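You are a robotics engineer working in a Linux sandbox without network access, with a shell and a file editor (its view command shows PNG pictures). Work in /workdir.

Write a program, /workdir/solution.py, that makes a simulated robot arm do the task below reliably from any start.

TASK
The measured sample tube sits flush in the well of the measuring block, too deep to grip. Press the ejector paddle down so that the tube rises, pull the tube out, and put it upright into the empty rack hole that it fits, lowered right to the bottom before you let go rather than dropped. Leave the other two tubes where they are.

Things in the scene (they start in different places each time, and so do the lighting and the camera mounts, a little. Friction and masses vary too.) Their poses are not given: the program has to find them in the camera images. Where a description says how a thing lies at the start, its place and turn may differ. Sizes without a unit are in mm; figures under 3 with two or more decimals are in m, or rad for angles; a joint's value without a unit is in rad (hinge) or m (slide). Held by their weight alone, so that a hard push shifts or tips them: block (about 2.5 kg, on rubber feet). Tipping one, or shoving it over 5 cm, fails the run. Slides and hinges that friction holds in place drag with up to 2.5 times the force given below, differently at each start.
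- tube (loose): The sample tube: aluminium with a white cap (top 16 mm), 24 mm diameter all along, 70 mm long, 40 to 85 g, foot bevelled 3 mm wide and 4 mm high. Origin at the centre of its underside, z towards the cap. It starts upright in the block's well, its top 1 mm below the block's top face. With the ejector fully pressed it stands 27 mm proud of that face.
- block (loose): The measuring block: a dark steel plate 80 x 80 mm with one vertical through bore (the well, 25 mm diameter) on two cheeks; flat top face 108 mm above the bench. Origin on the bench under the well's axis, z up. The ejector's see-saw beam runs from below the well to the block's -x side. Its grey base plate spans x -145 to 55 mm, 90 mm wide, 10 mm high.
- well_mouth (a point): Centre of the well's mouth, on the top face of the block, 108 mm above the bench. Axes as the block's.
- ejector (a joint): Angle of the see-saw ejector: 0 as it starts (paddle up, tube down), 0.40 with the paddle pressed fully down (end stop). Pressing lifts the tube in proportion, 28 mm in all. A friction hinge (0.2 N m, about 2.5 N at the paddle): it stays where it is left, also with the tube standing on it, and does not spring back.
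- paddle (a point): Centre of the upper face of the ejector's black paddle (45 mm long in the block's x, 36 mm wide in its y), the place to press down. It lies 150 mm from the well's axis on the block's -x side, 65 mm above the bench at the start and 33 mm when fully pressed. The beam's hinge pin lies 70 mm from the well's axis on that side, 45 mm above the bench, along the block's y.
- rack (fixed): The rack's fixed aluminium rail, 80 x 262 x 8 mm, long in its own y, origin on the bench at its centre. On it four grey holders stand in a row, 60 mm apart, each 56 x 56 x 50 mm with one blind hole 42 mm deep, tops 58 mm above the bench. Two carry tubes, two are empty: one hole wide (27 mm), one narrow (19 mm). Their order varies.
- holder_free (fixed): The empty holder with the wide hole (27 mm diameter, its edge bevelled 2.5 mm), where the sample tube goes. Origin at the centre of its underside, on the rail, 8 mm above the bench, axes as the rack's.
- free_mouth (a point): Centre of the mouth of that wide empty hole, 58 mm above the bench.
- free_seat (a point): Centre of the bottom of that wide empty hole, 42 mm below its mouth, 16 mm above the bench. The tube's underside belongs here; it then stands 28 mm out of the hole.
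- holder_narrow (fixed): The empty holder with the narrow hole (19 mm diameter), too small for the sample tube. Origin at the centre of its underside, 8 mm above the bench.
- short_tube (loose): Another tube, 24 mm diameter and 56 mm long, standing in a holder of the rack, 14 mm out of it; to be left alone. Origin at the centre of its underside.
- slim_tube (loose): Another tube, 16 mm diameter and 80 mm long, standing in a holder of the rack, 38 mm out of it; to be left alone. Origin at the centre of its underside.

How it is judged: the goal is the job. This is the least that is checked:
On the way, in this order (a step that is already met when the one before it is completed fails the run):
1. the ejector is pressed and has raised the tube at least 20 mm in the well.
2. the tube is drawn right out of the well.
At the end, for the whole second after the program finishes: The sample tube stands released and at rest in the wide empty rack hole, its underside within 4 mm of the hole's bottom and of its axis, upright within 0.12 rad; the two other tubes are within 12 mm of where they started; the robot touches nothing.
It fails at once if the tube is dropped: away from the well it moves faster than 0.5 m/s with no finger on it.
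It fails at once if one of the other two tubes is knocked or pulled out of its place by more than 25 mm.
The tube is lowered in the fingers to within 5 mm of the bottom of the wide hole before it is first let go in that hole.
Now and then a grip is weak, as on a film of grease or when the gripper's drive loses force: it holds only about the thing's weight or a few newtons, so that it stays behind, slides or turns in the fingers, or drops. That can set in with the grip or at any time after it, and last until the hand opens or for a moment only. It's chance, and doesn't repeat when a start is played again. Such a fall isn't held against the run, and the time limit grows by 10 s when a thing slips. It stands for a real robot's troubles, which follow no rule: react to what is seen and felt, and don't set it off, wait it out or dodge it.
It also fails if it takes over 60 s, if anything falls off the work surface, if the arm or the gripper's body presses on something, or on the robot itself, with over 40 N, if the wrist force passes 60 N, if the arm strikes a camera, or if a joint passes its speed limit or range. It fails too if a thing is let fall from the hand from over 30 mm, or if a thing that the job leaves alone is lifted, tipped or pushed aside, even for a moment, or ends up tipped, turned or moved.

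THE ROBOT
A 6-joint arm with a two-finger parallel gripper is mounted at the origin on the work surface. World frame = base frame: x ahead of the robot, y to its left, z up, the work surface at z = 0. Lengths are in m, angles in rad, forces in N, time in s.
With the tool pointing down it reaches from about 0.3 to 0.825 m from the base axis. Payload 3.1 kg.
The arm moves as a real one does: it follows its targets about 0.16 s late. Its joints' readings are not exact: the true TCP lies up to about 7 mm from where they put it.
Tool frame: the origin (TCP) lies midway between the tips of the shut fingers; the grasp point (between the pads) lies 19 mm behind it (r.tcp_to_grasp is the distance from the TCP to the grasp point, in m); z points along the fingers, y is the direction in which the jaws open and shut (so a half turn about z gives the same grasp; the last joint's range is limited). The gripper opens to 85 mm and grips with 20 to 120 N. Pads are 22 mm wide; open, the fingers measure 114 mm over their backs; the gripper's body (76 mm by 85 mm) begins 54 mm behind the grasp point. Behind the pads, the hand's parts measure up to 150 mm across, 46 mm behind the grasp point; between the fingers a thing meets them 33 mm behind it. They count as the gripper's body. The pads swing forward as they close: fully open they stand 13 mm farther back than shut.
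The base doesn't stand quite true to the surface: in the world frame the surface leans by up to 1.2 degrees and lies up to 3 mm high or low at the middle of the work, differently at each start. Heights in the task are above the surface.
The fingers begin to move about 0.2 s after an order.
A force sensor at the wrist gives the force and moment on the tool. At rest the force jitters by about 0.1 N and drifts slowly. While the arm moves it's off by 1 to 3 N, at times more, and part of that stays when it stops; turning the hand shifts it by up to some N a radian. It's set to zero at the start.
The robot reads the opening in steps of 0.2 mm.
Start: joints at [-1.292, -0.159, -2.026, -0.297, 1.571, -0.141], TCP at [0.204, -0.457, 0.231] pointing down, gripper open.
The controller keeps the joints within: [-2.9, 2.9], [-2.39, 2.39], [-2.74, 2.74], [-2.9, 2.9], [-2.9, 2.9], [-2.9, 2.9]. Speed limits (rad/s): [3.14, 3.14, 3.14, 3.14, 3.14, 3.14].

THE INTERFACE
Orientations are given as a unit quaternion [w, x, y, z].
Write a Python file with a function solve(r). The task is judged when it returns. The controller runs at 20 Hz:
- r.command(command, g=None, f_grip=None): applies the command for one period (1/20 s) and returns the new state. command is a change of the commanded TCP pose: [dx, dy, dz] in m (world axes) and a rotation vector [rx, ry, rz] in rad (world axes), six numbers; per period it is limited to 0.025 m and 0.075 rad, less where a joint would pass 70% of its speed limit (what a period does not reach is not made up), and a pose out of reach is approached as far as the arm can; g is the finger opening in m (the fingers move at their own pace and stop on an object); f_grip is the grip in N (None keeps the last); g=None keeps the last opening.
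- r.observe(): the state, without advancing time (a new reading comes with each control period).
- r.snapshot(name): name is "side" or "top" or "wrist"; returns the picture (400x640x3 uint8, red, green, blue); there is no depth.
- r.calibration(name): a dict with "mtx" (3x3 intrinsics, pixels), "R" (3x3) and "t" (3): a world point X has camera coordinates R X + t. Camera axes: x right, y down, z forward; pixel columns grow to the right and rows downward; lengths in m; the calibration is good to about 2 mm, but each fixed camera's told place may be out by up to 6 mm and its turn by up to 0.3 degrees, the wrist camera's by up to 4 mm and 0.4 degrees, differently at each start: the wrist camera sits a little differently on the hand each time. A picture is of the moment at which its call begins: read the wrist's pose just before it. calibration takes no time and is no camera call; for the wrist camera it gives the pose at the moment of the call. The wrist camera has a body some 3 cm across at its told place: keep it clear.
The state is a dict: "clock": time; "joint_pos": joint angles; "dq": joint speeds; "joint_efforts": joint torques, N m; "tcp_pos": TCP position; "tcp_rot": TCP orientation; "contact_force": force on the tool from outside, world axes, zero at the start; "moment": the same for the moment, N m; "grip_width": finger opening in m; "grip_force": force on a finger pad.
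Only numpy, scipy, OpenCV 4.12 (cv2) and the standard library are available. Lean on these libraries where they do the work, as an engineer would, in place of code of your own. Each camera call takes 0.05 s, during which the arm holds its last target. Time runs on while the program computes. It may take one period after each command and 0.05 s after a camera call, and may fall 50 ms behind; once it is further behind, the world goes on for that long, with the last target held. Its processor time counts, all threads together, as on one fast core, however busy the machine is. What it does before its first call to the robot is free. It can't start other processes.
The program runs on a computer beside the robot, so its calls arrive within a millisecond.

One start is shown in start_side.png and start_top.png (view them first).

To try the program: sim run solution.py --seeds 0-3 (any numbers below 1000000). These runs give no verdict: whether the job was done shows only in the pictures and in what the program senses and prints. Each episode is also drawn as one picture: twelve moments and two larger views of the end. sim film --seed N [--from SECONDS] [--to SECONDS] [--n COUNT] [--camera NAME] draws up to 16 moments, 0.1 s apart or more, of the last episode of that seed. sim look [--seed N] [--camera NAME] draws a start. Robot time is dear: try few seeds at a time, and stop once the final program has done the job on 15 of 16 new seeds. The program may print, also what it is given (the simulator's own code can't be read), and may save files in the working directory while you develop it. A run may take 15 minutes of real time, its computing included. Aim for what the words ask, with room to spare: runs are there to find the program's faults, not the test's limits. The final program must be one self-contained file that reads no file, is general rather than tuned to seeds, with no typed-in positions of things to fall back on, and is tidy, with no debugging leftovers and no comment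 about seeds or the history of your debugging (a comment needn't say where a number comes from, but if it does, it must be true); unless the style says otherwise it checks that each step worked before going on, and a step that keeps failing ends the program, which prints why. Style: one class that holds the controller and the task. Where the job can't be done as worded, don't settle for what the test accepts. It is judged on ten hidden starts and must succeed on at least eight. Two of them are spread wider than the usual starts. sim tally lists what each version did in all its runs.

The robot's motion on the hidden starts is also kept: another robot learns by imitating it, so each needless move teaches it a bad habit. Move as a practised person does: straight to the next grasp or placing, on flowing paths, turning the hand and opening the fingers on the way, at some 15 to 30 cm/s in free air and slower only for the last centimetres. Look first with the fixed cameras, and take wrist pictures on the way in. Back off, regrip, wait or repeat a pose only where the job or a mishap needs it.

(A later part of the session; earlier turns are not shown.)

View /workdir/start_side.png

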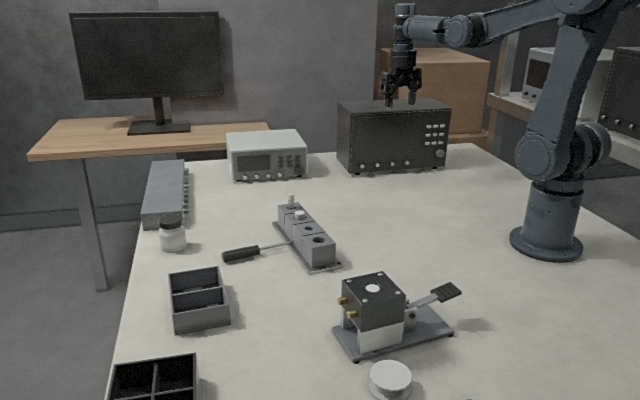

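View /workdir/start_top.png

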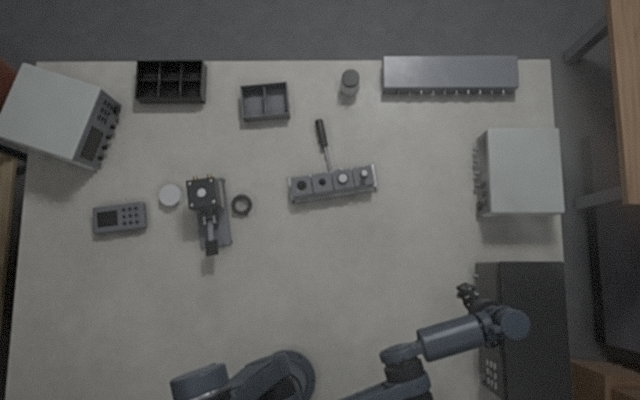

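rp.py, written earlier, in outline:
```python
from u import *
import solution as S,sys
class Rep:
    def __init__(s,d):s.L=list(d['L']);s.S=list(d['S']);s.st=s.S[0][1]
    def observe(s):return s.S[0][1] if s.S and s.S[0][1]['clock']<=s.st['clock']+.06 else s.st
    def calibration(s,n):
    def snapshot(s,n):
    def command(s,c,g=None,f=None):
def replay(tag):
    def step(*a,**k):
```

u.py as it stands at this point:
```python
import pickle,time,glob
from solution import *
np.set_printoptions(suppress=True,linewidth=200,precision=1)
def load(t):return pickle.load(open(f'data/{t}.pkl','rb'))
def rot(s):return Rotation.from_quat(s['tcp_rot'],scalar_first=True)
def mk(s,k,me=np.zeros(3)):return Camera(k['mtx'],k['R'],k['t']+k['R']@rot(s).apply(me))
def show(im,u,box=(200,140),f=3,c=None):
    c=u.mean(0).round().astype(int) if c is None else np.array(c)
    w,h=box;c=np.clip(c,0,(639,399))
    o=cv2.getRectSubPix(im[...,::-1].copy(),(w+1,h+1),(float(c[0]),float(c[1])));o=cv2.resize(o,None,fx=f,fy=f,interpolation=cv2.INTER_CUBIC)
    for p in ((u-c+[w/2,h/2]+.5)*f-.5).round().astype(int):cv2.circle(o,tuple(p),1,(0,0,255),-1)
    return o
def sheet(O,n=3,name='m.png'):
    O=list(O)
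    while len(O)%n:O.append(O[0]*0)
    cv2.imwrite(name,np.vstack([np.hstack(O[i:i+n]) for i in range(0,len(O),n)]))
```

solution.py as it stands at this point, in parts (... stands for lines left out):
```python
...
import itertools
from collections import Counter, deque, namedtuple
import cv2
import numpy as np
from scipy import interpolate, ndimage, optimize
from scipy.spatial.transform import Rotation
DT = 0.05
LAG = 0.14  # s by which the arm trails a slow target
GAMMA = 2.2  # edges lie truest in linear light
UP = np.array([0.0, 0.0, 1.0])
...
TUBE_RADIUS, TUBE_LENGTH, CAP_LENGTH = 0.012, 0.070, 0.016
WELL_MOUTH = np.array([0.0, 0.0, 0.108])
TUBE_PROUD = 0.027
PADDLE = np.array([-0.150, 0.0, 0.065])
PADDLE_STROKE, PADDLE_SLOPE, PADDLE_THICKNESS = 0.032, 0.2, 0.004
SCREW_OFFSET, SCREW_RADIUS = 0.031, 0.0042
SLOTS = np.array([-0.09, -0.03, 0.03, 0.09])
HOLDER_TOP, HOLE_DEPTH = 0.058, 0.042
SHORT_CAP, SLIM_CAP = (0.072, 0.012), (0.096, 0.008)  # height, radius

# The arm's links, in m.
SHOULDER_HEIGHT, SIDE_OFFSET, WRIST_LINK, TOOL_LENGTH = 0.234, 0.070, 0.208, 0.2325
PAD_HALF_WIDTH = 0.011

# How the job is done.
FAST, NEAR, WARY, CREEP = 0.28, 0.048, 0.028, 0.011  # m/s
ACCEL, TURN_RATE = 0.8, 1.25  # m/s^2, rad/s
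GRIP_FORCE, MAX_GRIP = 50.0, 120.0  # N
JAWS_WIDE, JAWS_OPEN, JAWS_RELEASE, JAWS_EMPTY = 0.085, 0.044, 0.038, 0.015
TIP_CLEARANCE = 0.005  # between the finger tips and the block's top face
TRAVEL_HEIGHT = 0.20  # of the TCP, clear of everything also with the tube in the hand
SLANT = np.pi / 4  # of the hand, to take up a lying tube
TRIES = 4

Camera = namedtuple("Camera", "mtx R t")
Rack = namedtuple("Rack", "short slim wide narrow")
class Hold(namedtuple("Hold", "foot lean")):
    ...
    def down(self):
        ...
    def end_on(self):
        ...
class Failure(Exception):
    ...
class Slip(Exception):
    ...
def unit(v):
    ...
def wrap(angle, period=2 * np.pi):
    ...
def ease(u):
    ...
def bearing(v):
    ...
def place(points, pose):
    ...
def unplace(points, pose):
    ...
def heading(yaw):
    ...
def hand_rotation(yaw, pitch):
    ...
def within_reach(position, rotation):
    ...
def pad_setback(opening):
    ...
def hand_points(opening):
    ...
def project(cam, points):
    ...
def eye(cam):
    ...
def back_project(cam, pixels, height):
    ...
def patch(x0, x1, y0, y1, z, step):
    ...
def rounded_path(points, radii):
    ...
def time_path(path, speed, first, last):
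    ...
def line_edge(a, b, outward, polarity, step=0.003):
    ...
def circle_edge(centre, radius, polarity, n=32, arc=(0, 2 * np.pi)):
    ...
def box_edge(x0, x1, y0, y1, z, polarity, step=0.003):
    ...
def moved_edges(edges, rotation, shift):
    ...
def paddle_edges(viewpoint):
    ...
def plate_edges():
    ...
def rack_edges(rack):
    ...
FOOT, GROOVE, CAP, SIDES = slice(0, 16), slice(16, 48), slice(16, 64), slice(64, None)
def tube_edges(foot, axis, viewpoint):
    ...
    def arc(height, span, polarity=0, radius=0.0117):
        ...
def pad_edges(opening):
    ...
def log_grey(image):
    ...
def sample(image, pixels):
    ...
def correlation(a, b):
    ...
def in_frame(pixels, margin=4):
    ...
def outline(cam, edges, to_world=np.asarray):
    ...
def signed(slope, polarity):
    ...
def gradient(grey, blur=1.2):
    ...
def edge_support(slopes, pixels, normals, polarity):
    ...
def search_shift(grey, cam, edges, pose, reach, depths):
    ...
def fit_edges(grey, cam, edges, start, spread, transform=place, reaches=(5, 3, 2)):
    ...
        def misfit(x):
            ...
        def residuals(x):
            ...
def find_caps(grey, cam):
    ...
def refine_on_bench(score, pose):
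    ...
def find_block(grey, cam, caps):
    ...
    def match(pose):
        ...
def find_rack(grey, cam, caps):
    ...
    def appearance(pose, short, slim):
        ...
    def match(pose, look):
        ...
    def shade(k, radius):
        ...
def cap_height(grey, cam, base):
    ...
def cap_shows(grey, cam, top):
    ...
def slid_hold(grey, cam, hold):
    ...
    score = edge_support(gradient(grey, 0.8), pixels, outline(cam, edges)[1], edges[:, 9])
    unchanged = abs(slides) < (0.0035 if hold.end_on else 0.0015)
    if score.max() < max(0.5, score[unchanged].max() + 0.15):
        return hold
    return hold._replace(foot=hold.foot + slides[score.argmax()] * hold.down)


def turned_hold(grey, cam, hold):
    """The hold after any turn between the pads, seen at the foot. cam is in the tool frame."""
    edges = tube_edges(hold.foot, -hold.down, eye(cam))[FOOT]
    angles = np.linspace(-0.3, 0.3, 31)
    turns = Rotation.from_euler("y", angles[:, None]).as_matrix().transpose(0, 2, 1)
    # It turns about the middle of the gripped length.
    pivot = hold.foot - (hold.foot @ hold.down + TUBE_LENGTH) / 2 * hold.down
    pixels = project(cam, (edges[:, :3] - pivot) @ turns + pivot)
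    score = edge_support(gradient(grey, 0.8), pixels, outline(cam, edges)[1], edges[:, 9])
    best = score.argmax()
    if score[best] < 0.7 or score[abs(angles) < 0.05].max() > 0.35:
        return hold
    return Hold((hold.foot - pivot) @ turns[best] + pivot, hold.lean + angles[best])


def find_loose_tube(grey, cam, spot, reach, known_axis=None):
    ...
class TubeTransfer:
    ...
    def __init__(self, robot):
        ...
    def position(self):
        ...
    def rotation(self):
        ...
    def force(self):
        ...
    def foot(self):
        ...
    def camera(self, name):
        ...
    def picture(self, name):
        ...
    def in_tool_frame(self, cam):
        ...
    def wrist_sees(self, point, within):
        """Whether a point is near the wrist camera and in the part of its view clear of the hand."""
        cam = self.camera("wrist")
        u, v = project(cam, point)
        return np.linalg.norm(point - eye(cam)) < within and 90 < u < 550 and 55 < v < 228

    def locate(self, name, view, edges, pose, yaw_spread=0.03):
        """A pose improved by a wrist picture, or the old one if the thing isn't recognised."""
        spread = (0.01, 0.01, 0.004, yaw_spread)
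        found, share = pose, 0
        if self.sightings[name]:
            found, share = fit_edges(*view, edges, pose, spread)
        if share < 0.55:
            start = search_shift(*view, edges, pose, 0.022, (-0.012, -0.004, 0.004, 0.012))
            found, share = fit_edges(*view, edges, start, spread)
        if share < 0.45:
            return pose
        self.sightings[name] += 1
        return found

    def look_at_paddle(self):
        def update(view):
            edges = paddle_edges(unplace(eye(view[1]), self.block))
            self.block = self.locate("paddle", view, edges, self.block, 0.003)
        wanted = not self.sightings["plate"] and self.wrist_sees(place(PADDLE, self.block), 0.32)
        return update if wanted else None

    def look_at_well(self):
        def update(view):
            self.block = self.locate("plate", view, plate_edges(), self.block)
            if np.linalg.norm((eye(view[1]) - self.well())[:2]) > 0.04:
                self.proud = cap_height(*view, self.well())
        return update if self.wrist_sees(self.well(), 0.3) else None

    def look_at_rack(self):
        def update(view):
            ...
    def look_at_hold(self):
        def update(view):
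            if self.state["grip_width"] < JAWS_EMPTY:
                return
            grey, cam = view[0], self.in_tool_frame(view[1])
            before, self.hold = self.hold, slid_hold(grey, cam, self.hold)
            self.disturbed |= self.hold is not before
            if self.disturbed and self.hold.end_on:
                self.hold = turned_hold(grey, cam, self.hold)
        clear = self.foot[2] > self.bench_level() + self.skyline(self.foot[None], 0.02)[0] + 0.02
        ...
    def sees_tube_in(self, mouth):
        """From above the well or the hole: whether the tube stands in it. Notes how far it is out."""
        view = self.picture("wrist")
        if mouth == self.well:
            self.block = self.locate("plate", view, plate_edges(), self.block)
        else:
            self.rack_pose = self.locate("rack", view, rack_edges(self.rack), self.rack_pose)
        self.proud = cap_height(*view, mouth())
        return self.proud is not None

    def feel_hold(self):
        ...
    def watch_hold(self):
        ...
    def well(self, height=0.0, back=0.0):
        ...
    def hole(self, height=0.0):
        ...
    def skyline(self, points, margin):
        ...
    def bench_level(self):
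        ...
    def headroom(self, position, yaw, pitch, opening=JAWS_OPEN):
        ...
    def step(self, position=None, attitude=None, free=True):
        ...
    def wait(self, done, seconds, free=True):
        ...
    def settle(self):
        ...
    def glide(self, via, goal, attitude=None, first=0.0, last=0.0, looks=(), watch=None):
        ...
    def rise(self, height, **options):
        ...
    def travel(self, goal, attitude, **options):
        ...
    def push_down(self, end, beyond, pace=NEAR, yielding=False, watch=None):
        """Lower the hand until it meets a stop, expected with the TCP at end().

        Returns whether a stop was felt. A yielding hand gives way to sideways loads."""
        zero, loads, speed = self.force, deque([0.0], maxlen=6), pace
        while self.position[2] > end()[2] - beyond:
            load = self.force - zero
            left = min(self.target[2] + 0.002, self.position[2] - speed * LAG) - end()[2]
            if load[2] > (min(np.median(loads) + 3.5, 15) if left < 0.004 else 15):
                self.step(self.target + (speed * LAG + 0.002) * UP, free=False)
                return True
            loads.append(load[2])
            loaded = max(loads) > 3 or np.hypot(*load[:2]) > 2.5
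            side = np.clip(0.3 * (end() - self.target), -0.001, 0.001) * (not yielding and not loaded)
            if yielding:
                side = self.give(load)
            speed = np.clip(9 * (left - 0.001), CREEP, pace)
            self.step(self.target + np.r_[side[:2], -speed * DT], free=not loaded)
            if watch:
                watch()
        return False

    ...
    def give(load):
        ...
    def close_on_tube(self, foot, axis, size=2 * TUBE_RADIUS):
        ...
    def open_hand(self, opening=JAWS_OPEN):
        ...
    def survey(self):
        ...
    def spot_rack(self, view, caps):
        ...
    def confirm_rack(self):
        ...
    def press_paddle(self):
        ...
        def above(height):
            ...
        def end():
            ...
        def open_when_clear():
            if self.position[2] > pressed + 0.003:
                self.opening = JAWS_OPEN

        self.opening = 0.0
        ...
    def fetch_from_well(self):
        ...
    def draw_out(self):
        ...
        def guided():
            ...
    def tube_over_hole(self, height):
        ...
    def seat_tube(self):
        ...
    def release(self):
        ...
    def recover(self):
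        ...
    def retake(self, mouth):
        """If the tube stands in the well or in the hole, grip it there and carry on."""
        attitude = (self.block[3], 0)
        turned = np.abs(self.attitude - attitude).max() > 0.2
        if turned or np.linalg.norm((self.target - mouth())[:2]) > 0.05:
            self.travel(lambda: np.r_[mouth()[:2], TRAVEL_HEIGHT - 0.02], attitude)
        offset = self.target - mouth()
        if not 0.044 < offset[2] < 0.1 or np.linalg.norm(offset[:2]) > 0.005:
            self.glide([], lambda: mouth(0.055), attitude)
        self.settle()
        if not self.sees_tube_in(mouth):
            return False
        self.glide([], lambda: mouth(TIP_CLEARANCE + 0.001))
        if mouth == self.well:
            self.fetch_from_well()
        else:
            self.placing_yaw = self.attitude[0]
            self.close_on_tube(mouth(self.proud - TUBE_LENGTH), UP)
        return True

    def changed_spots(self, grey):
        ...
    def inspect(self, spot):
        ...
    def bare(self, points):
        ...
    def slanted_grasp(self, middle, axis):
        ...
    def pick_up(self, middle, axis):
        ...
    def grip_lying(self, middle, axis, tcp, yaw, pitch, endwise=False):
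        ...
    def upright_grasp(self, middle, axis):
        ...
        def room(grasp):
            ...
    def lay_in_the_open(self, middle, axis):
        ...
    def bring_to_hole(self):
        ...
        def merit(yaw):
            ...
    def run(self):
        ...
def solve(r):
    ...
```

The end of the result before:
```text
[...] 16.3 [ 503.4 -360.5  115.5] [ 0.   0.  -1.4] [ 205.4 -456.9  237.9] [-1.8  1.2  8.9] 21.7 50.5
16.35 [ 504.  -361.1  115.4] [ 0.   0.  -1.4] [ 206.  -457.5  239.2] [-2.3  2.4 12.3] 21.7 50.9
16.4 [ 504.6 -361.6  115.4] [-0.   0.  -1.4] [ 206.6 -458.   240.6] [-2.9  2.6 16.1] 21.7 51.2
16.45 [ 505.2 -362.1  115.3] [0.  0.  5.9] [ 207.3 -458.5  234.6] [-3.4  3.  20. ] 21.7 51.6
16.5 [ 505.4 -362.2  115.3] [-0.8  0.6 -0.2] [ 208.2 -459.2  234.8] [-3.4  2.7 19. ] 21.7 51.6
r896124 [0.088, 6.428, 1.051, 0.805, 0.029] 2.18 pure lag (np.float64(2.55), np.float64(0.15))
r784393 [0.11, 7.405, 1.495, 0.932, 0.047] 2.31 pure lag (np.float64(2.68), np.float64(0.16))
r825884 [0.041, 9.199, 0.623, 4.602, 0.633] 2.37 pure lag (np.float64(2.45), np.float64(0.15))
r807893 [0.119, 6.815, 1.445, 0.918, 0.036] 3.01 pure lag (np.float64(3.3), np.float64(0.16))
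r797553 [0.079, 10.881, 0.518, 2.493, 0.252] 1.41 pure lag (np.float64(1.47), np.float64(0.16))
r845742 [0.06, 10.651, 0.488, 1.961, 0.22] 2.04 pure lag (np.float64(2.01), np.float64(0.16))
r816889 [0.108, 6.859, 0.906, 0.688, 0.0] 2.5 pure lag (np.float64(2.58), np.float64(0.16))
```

```bash
cd /workdir && cat > t23.py <<'E'
from rp import *
exec(open('t22.py').read().split('def sim')[0])
O=[]
for tag,(t,c,T,q,r,F,j) in list(zip(tags,D))[:4]:
    cs=ndimage.uniform_filter1d(c,5);e=(q-np.interp(T-.16,t,cs))*r*1e3
    v=np.gradient(ndimage.gaussian_filter1d(c,5),t);a=np.gradient(v,t)
    O.append(plot(T,[np.interp(T-.16,t,v)*r*30,e,np.interp(T-.16,t,a)*r*10],tag+' blue v*30, red error, green acc*10',15,(1800,300)))
sheet(O,1)
E
python3 t23.py
```

View /workdir/m.png

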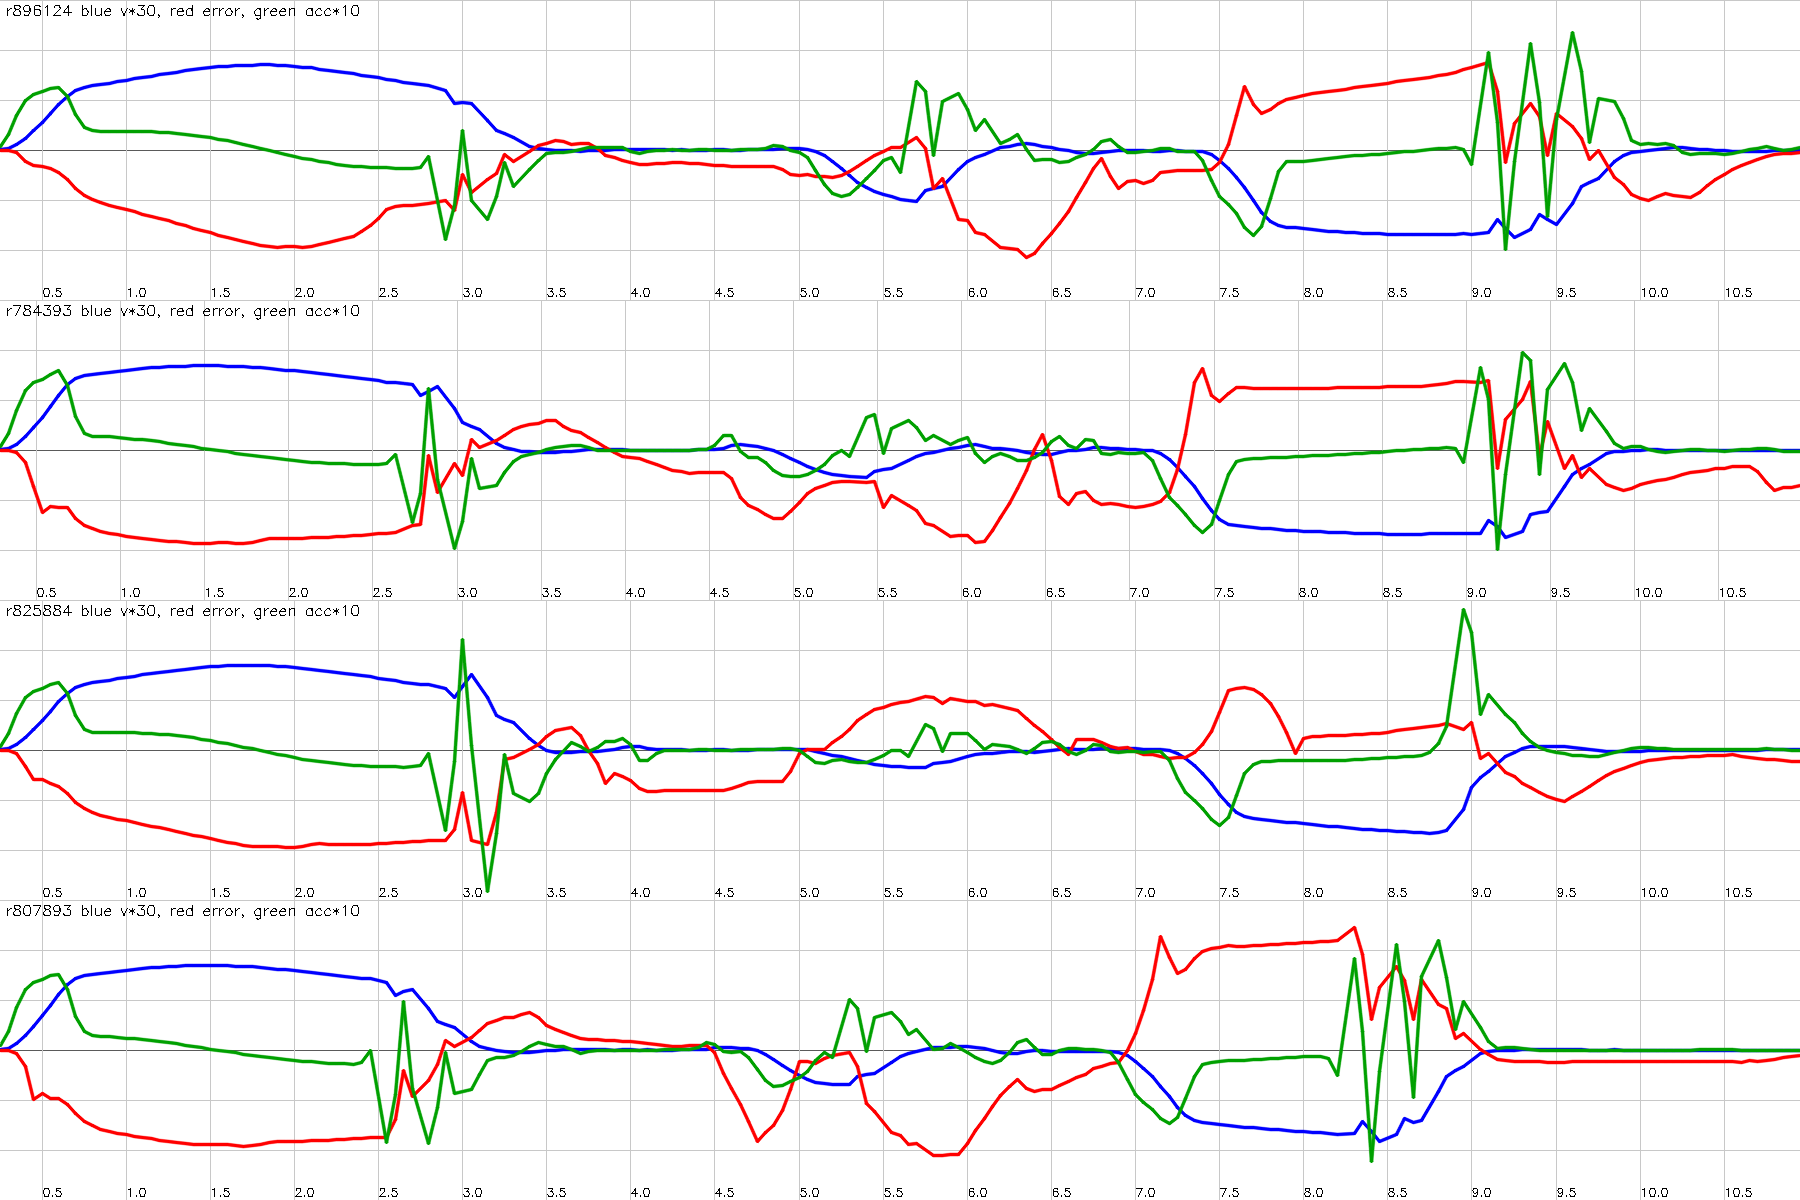

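```bash
cd /workdir && cat > t24.py <<'E'
from rp import *
exec(open('t22.py').read().split('def sim')[0])
O=[]
for tag,(t,c,T,q,r,F,j) in list(zip(tags,D))[:4]:
    L=load(tag)['L'][:len(T)];Z=np.array([rot(l[0]).apply(UP) for l in L]);n=np.c_[-np.sin(q),np.cos(q),0*q];J=np.array([l[0]['joint_pos'] for l in L]);dq=np.array([l[0]['dq'] for l in L])
    cs=ndimage.uniform_filter1d(c,5);e=(q-np.interp(T-.16,t,cs))*r*1e3
    m=(T>4)&(T<8)
    O.append(plot(T[m],[(Z*n).sum(1)[m]*232,e[m]],tag+' blue tilt*232mm, red error',15,(900,300)))
    O.append(plot(T[m],list(dq[m].T*30),'dq*30 j1 blue j2 red j3 green j4 mag j5 black j6 yellow',15,(900,300)))
sheet(O,2)
E
python3 t24.py
```

View /workdir/m.png

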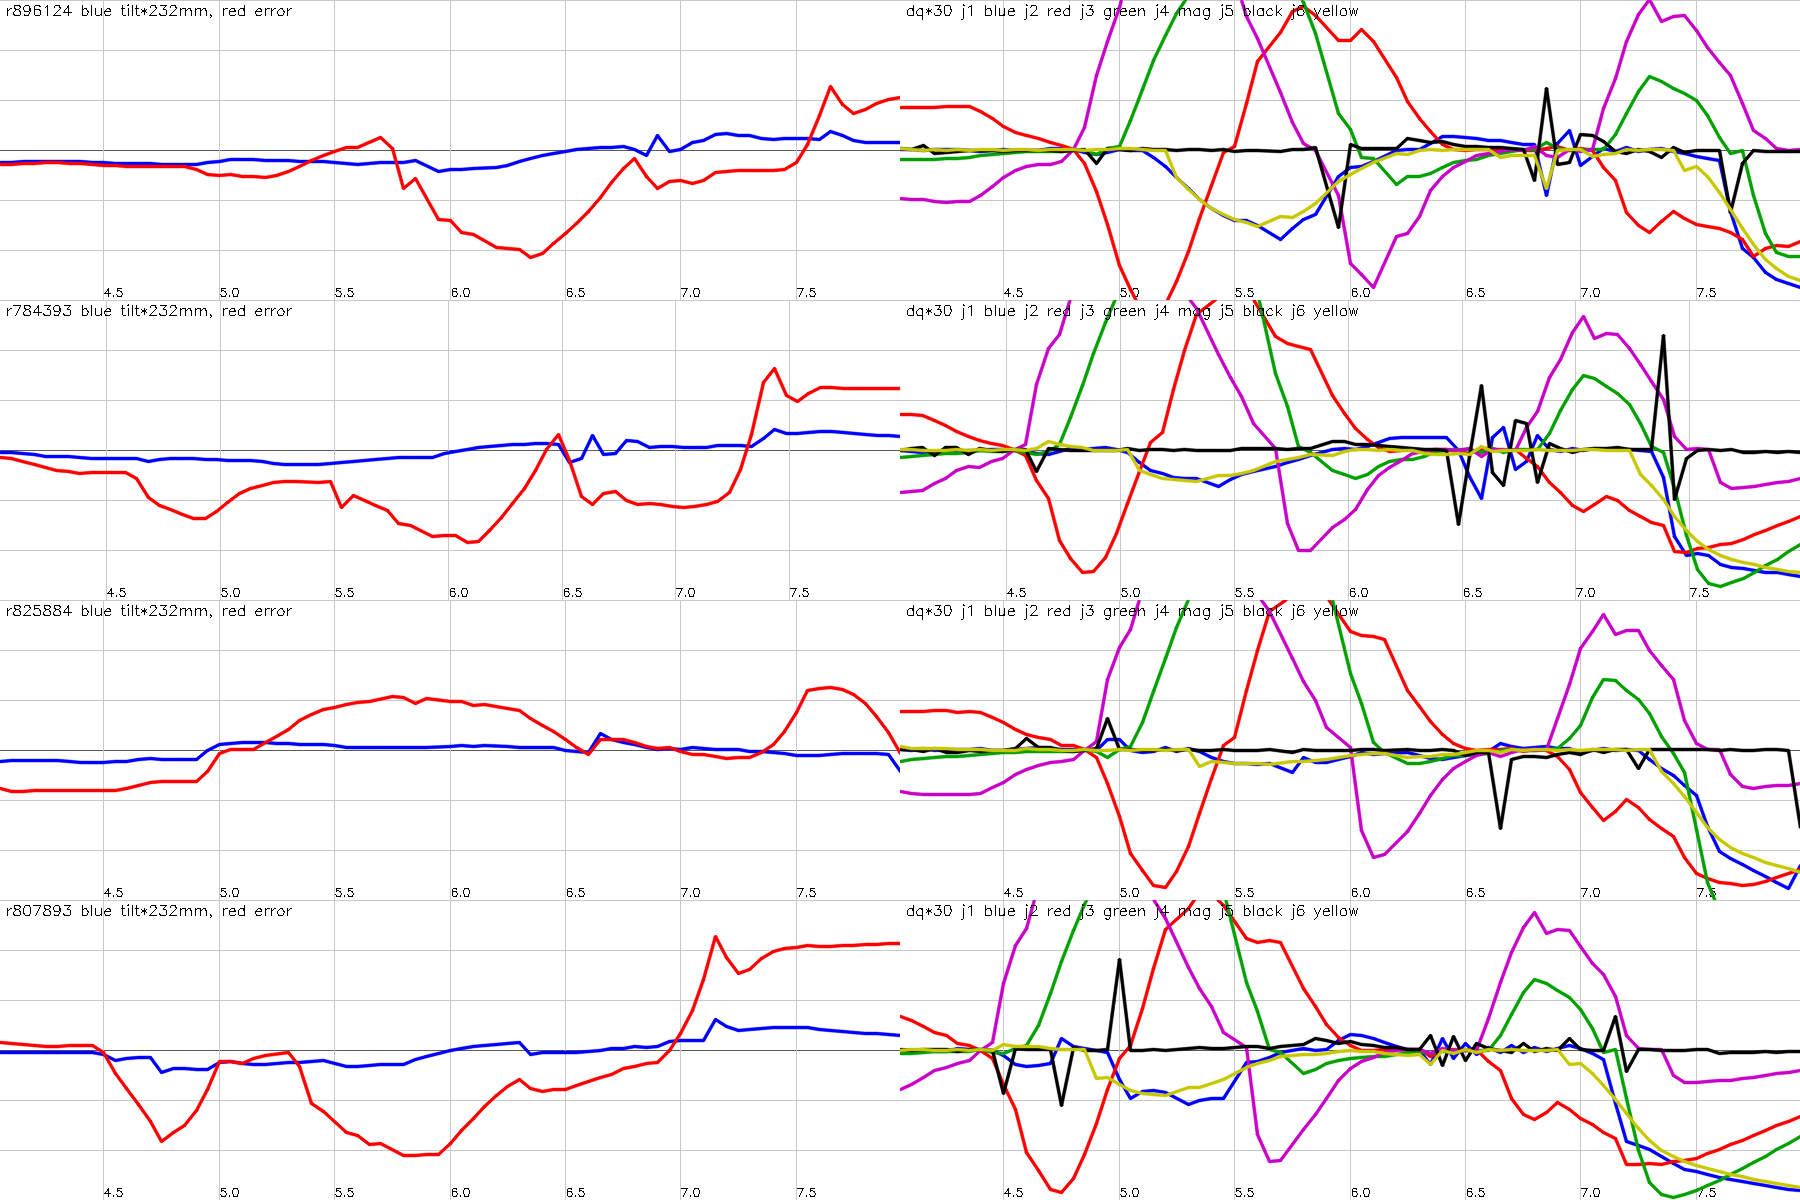

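```bash
cd /workdir && cp solution.py prev1.py && python3 - <<'E'
s=open('solution.py').read()
def rep(a,b):
    global s
    assert s.count(a)==1,a
    s=s.replace(a,b)
rep('''def turned_hold(grey, cam, hold):''','''def fitted_hold(grey, cam, hold):
    """The hold with the tube's place refined on its whole outline. cam is in the tool frame."""
    edges = tube_edges(hold.foot, -hold.down, eye(cam))
    shift, share = fit_edges(grey, cam, edges, np.zeros(3), (0.004, 0.002, 0.004), np.add, (8, 5, 3, 2))
    return hold._replace(foot=hold.foot + shift) if share > 0.6 else hold


def turned_hold(grey, cam, hold):''')
rep('''            start = search_shift(*view, edges, pose, 0.022, (-0.012, -0.004, 0.004, 0.012))
            found, share = fit_edges(*view, edges, start, spread)
''','''            start = search_shift(*view, edges, pose, 0.022, (-0.012, -0.004, 0.004, 0.012))
            searched = fit_edges(*view, edges, start, spread)
            if searched[1] > share + 0.1:
                found, share = searched
''')
rep('''    def look_at_well(self):
        def update(view):
            self.block = self.locate("plate", view, plate_edges(), self.block)
''','''    def locate_plate(self, view):
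        """Improve the block's pose, unless it is known and the fingers hide part of its top."""
        hidden = project(view[1], self.well(back=SCREW_OFFSET))[1] > CLEAR_ROWS[1] + 10
        if not (hidden and self.sightings["plate"]):
            self.block = self.locate("plate", view, plate_edges(), self.block)

    def look_at_well(self):
        def update(view):
            self.locate_plate(view)
''')
rep('''        if mouth == self.well:
            self.block = self.locate("plate", view, plate_edges(), self.block)
''','''        if mouth == self.well:
            self.locate_plate(view)
''')
rep("90 < u < 550 and 55 < v < 228","90 < u < 550 and 55 < v < CLEAR_ROWS")
s=s.replace("CLEAR_ROWS[1]","CLEAR_ROWS")
rep("PAD_HALF_WIDTH = 0.011\n","PAD_HALF_WIDTH = 0.011\nCLEAR_ROWS = 228  # of the wrist picture, above the fingers\n")
rep('''            before, self.hold = self.hold, slid_hold(grey, cam, self.hold)
            self.disturbed |= self.hold is not before
''','''            before, self.hold = self.hold, slid_hold(grey, cam, self.hold)
            if self.hold.end_on:
                self.hold = fitted_hold(grey, cam, self.hold)
            self.disturbed |= np.linalg.norm(self.hold.foot - before.foot) > 0.005
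''')
rep("JAWS_WIDE, JAWS_OPEN, JAWS_RELEASE, JAWS_EMPTY = 0.085, 0.044, 0.038, 0.015","JAWS_WIDE, JAWS_APPROACH, JAWS_OPEN, JAWS_RELEASE, JAWS_EMPTY = 0.085, 0.053, 0.044, 0.038, 0.015")
rep('''                self.opening = JAWS_OPEN

        self.opening = 0.0''','''                self.opening = JAWS_APPROACH

        self.opening = 0.0''')
rep('''            if load[2] > (min(np.median(loads) + 3.5, 15) if left < 0.004 else 15):
''','''            sideways = np.hypot(*load[:2])
            # On a bevel the load is partly sideways, and giving way soon relieves it.
            blocked = 15 + min(sideways, 10) * (yielding and sideways > 0.4 * load[2])
            if load[2] > (min(np.median(loads) + 3.5, 15) if left < 0.004 else blocked):
''')
rep('''            loaded = max(loads) > 3 or np.hypot(*load[:2]) > 2.5
''','''            loaded = max(loads) > 3 or sideways > 2.5
''')
rep('''            speed = np.clip(9 * (left - 0.001), CREEP, pace)
''','''            speed = CREEP if yielding and load[2] > 6 else np.clip(9 * (left - 0.001), CREEP, pace)
''')
open('solution.py','w').write(s)
E
cat > t25.py <<'E'
from u import *
import os
rs=np.random.RandomState(0)
for f in sorted(glob.glob('data/r*.pkl'),key=os.path.getmtime):
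    d=pickle.load(open(f,'rb'));S=d['S'];n,s,k,im=S[0]
    if n!='wrist':continue
    def tf(s,c):return c._replace(R=c.R@rot(s).as_matrix(),t=c.R@s['tcp_pos']+c.t)
    g=log_grey(im);cam=tf(s,mk(s,k));pads=pad_edges(s['grip_width'])
    st=search_shift(g,cam,pads,np.zeros(4),.01,(-.003,.003));me,sh=fit_edges(g,cam,pads,st,(.01,.01,.01,.005),reaches=(8,5,3,2));me=me[:3]
    g=log_grey(S[1][3]);c=Camera(S[1][2]['mtx'],S[1][2]['R'],S[1][2]['t']);b,_=find_block(g,c,find_caps(g,c));V=[]
    print(f);done=0
    for n,s,k,im in S[2:]:
        if n!='wrist':continue
        g=log_grey(im);cam=mk(s,k,me)
        if s['grip_width']>.03 and np.linalg.norm((s['tcp_pos']-b[:3])[:2])<.12 and s['clock']<7:V.append(int(project(cam,place(WELL_MOUTH-(.031,0,0),b))[1]))
        if .02<s['grip_width']<.024 and s['clock']<12 and done<3:
            done+=1;c=tf(s,cam);R=[];t=time.process_time();nf=0
            for i in range(12):
                h=Hold(np.array([rs.uniform(-.004,.004),0,.047+rs.uniform(-.004,.004)]),0.);h1=slid_hold(g,c,h);o=fitted_hold(g,c,h1);R.append(o.foot*1e3);nf+=o is h1
            R=np.array(R);m=np.median(R,0);print('   %.1f'%s['clock'],m,'x off>1:',(abs(R-m)[:,0]>1).sum(),'z off>2:',(abs(R-m)[:,2]>2).sum(),'nofit',nf,'ms %.0f'%((time.process_time()-t)/12*1e3))
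    print('   near screws rows',V)
E
python3 t25.py
```

```text
data/r850365.pkl
   7.4 [ 0.5  0.  49.3] x off>1: 7 z off>2: 4 nofit 12 ms 11
   7.5 [-0.7  0.  48.2] x off>1: 9 z off>2: 4 nofit 12 ms 10
   7.8 [ 0.9  0.  45. ] x off>1: 9 z off>2: 2 nofit 12 ms 11
   near screws rows [146, 226]
data/r834131.pkl
   6.7 [-1.5  0.  59.3] x off>1: 7 z off>2: 7 nofit 12 ms 10
   6.8 [ 1.5  0.  49.6] x off>1: 7 z off>2: 9 nofit 12 ms 11
   7.0 [ 0.8  0.  46.7] x off>1: 7 z off>2: 3 nofit 12 ms 10
   near screws rows [150, 229]
data/r849785.pkl
   6.8 [ 0.4  0.  46.3] x off>1: 12 z off>2: 9 nofit 12 ms 10
   7.0 [ 0.5  0.  44.7] x off>1: 9 z off>2: 4 nofit 12 ms 9
   7.2 [-1.2  0.  46.8] x off>1: 9 z off>2: 5 nofit 12 ms 10
   near screws rows [142, 224]
data/r885389.pkl
   6.7 [-1.2  0.  47.2] x off>1: 7 z off>2: 7 nofit 12 ms 10
   6.8 [ 0.5  0.  46.5] x off>1: 9 z off>2: 7 nofit 12 ms 10
   7.0 [ 0.9  0.  48.5] x off>1: 7 z off>2: 6 nofit 10 ms 9
   near screws rows [146, 227]
data/r776668.pkl
   6.5 [ 0.   0.  44.8] x off>1: 9 z off>2: 5 nofit 12 ms 9
   6.7 [-1.8  0.  45.7] x off>1: 8 z off>2: 6 nofit 12 ms 9
   6.9 [-0.1  0.  45.3] x off>1: 4 z off>2: 4 nofit 12 ms 9
   near screws rows [144, 228]
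data/r776128.pkl
   7.0 [ 1.9  0.  43.9] x off>1: 7 z off>2: 10 nofit 12 ms 9
   7.2 [-1.3  0.  46.5] x off>1: 8 z off>2: 7 nofit 12 ms 9
   7.5 [-2.  -0.3 50.3] x off>1: 1 z off>2: 0 nofit 1 ms 10
   near screws rows [144, 219, 267]
data/r899946.pkl
   7.5 [-0.5  0.5 49.5] x off>1: 0 z off>2: 0 nofit 0 ms 9
   7.7 [-1.1  0.4 50.9] x off>1: 0 z off>2: 0 nofit 0 ms 10
   8.0 [-1.2  0.  50.6] x off>1: 7 z off>2: 7 nofit 12 ms 9
   near screws rows [149, 225, 276]
data/r887857.pkl
   7.0 [-3.7 -0.  53.7] x off>1: 0 z off>2: 0 nofit 0 ms 9
   7.3 [ 0.7  0.  46.7] x off>1: 6 z off>2: 8 nofit 12 ms 10
   7.5 [-3.   0.  52.8] x off>1: 0 z off>2: 0 nofit 0 ms 9
   near screws rows [150, 226, 277]
data/r866411.pkl
   near screws rows [127, 208, 263]
data/r836939.pkl
   near screws rows [141, 214, 262]
data/r891400.pkl
   near screws rows [150, 225, 276]
data/r893340.pkl
   7.4 [-2.8  0.1 52.6] x off>1: 0 z off>2: 0 nofit 0 ms 9
   near screws rows [150, 226, 277]
data/r882398.pkl
   11.2 [-1.4 -0.2 52.3] x off>1: 0 z off>2: 0 nofit 0 ms 9
   11.4 [-1.5 -0.3 52.6] x off>1: 0 z off>2: 0 nofit 0 ms 9
   near screws rows [137, 212, 264]
data/r865961.pkl
   near screws rows [128, 208, 263]
data/r866473.pkl
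   near screws rows [138, 219, 268]
data/r809934.pkl
   8.0 [-2.1  0.6 51.5] x off>1: 0 z off>2: 0 nofit 0 ms 9
   8.2 [-1.8  0.5 50.9] x off>1: 0 z off>2: 0 nofit 0 ms 9
   near screws rows [144, 221, 274]
data/r872696.pkl
   near screws rows [157, 236, 290]
data/r869614.pkl
   near screws rows [128, 208, 263]
data/r807893.pkl
   8.2 [-0.2  0.4 47.2] x off>1: 0 z off>2: 0 nofit 0 ms 9
   8.4 [-0.2  0.4 47.2] x off>1: 0 z off>2: 0 nofit 0 ms 9
   8.7 [-0.1  0.5 47.1] x off>1: 0 z off>2: 0 nofit 0 ms 9
   near screws rows [138, 218, 269]
data/r825884.pkl
   8.8 [-3.5  0.5 47.9] x off>1: 3 z off>2: 0 nofit 3 ms 10
   9.1 [-3.   0.5 47.1] x off>1: 3 z off>2: 2 nofit 3 ms 10
   near screws rows [156, 230, 281]
data/r797553.pkl
   11.2 [ 0.2  0.5 49. ] x off>1: 0 z off>2: 0 nofit 0 ms 9
   11.5 [ 0.1  0.5 49.2] x off>1: 0 z off>2: 0 nofit 0 ms 9
   11.7 [-0.1  0.5 49.3] x off>1: 0 z off>2: 0 nofit 0 ms 9
   near screws rows [155, 234, 284]
data/r816889.pkl
   near screws rows [153, 231]
data/r845742.pkl
   near screws rows [143, 217, 267]
data/r784393.pkl
   9.0 [ 0.6  0.3 45.4] x off>1: 0 z off>2: 0 nofit 0 ms 9
   9.2 [ 0.8  0.4 45.2] x off>1: 0 z off>2: 0 nofit 0 ms 9
   9.5 [ 1.2  0.3 44.7] x off>1: 0 z off>2: 0 nofit 0 ms 9
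   near screws rows [138, 214, 263]
data/r896124.pkl
   9.0 [ 2.5  0.4 47.4] x off>1: 1 z off>2: 0 nofit 1 ms 9
   9.2 [ 2.3  0.3 47.8] x off>1: 1 z off>2: 1 nofit 1 ms 9
   9.5 [ 1.7  0.2 48.6] x off>1: 1 z off>2: 1 nofit 1 ms 10
   near screws rows [148, 225, 278]
```

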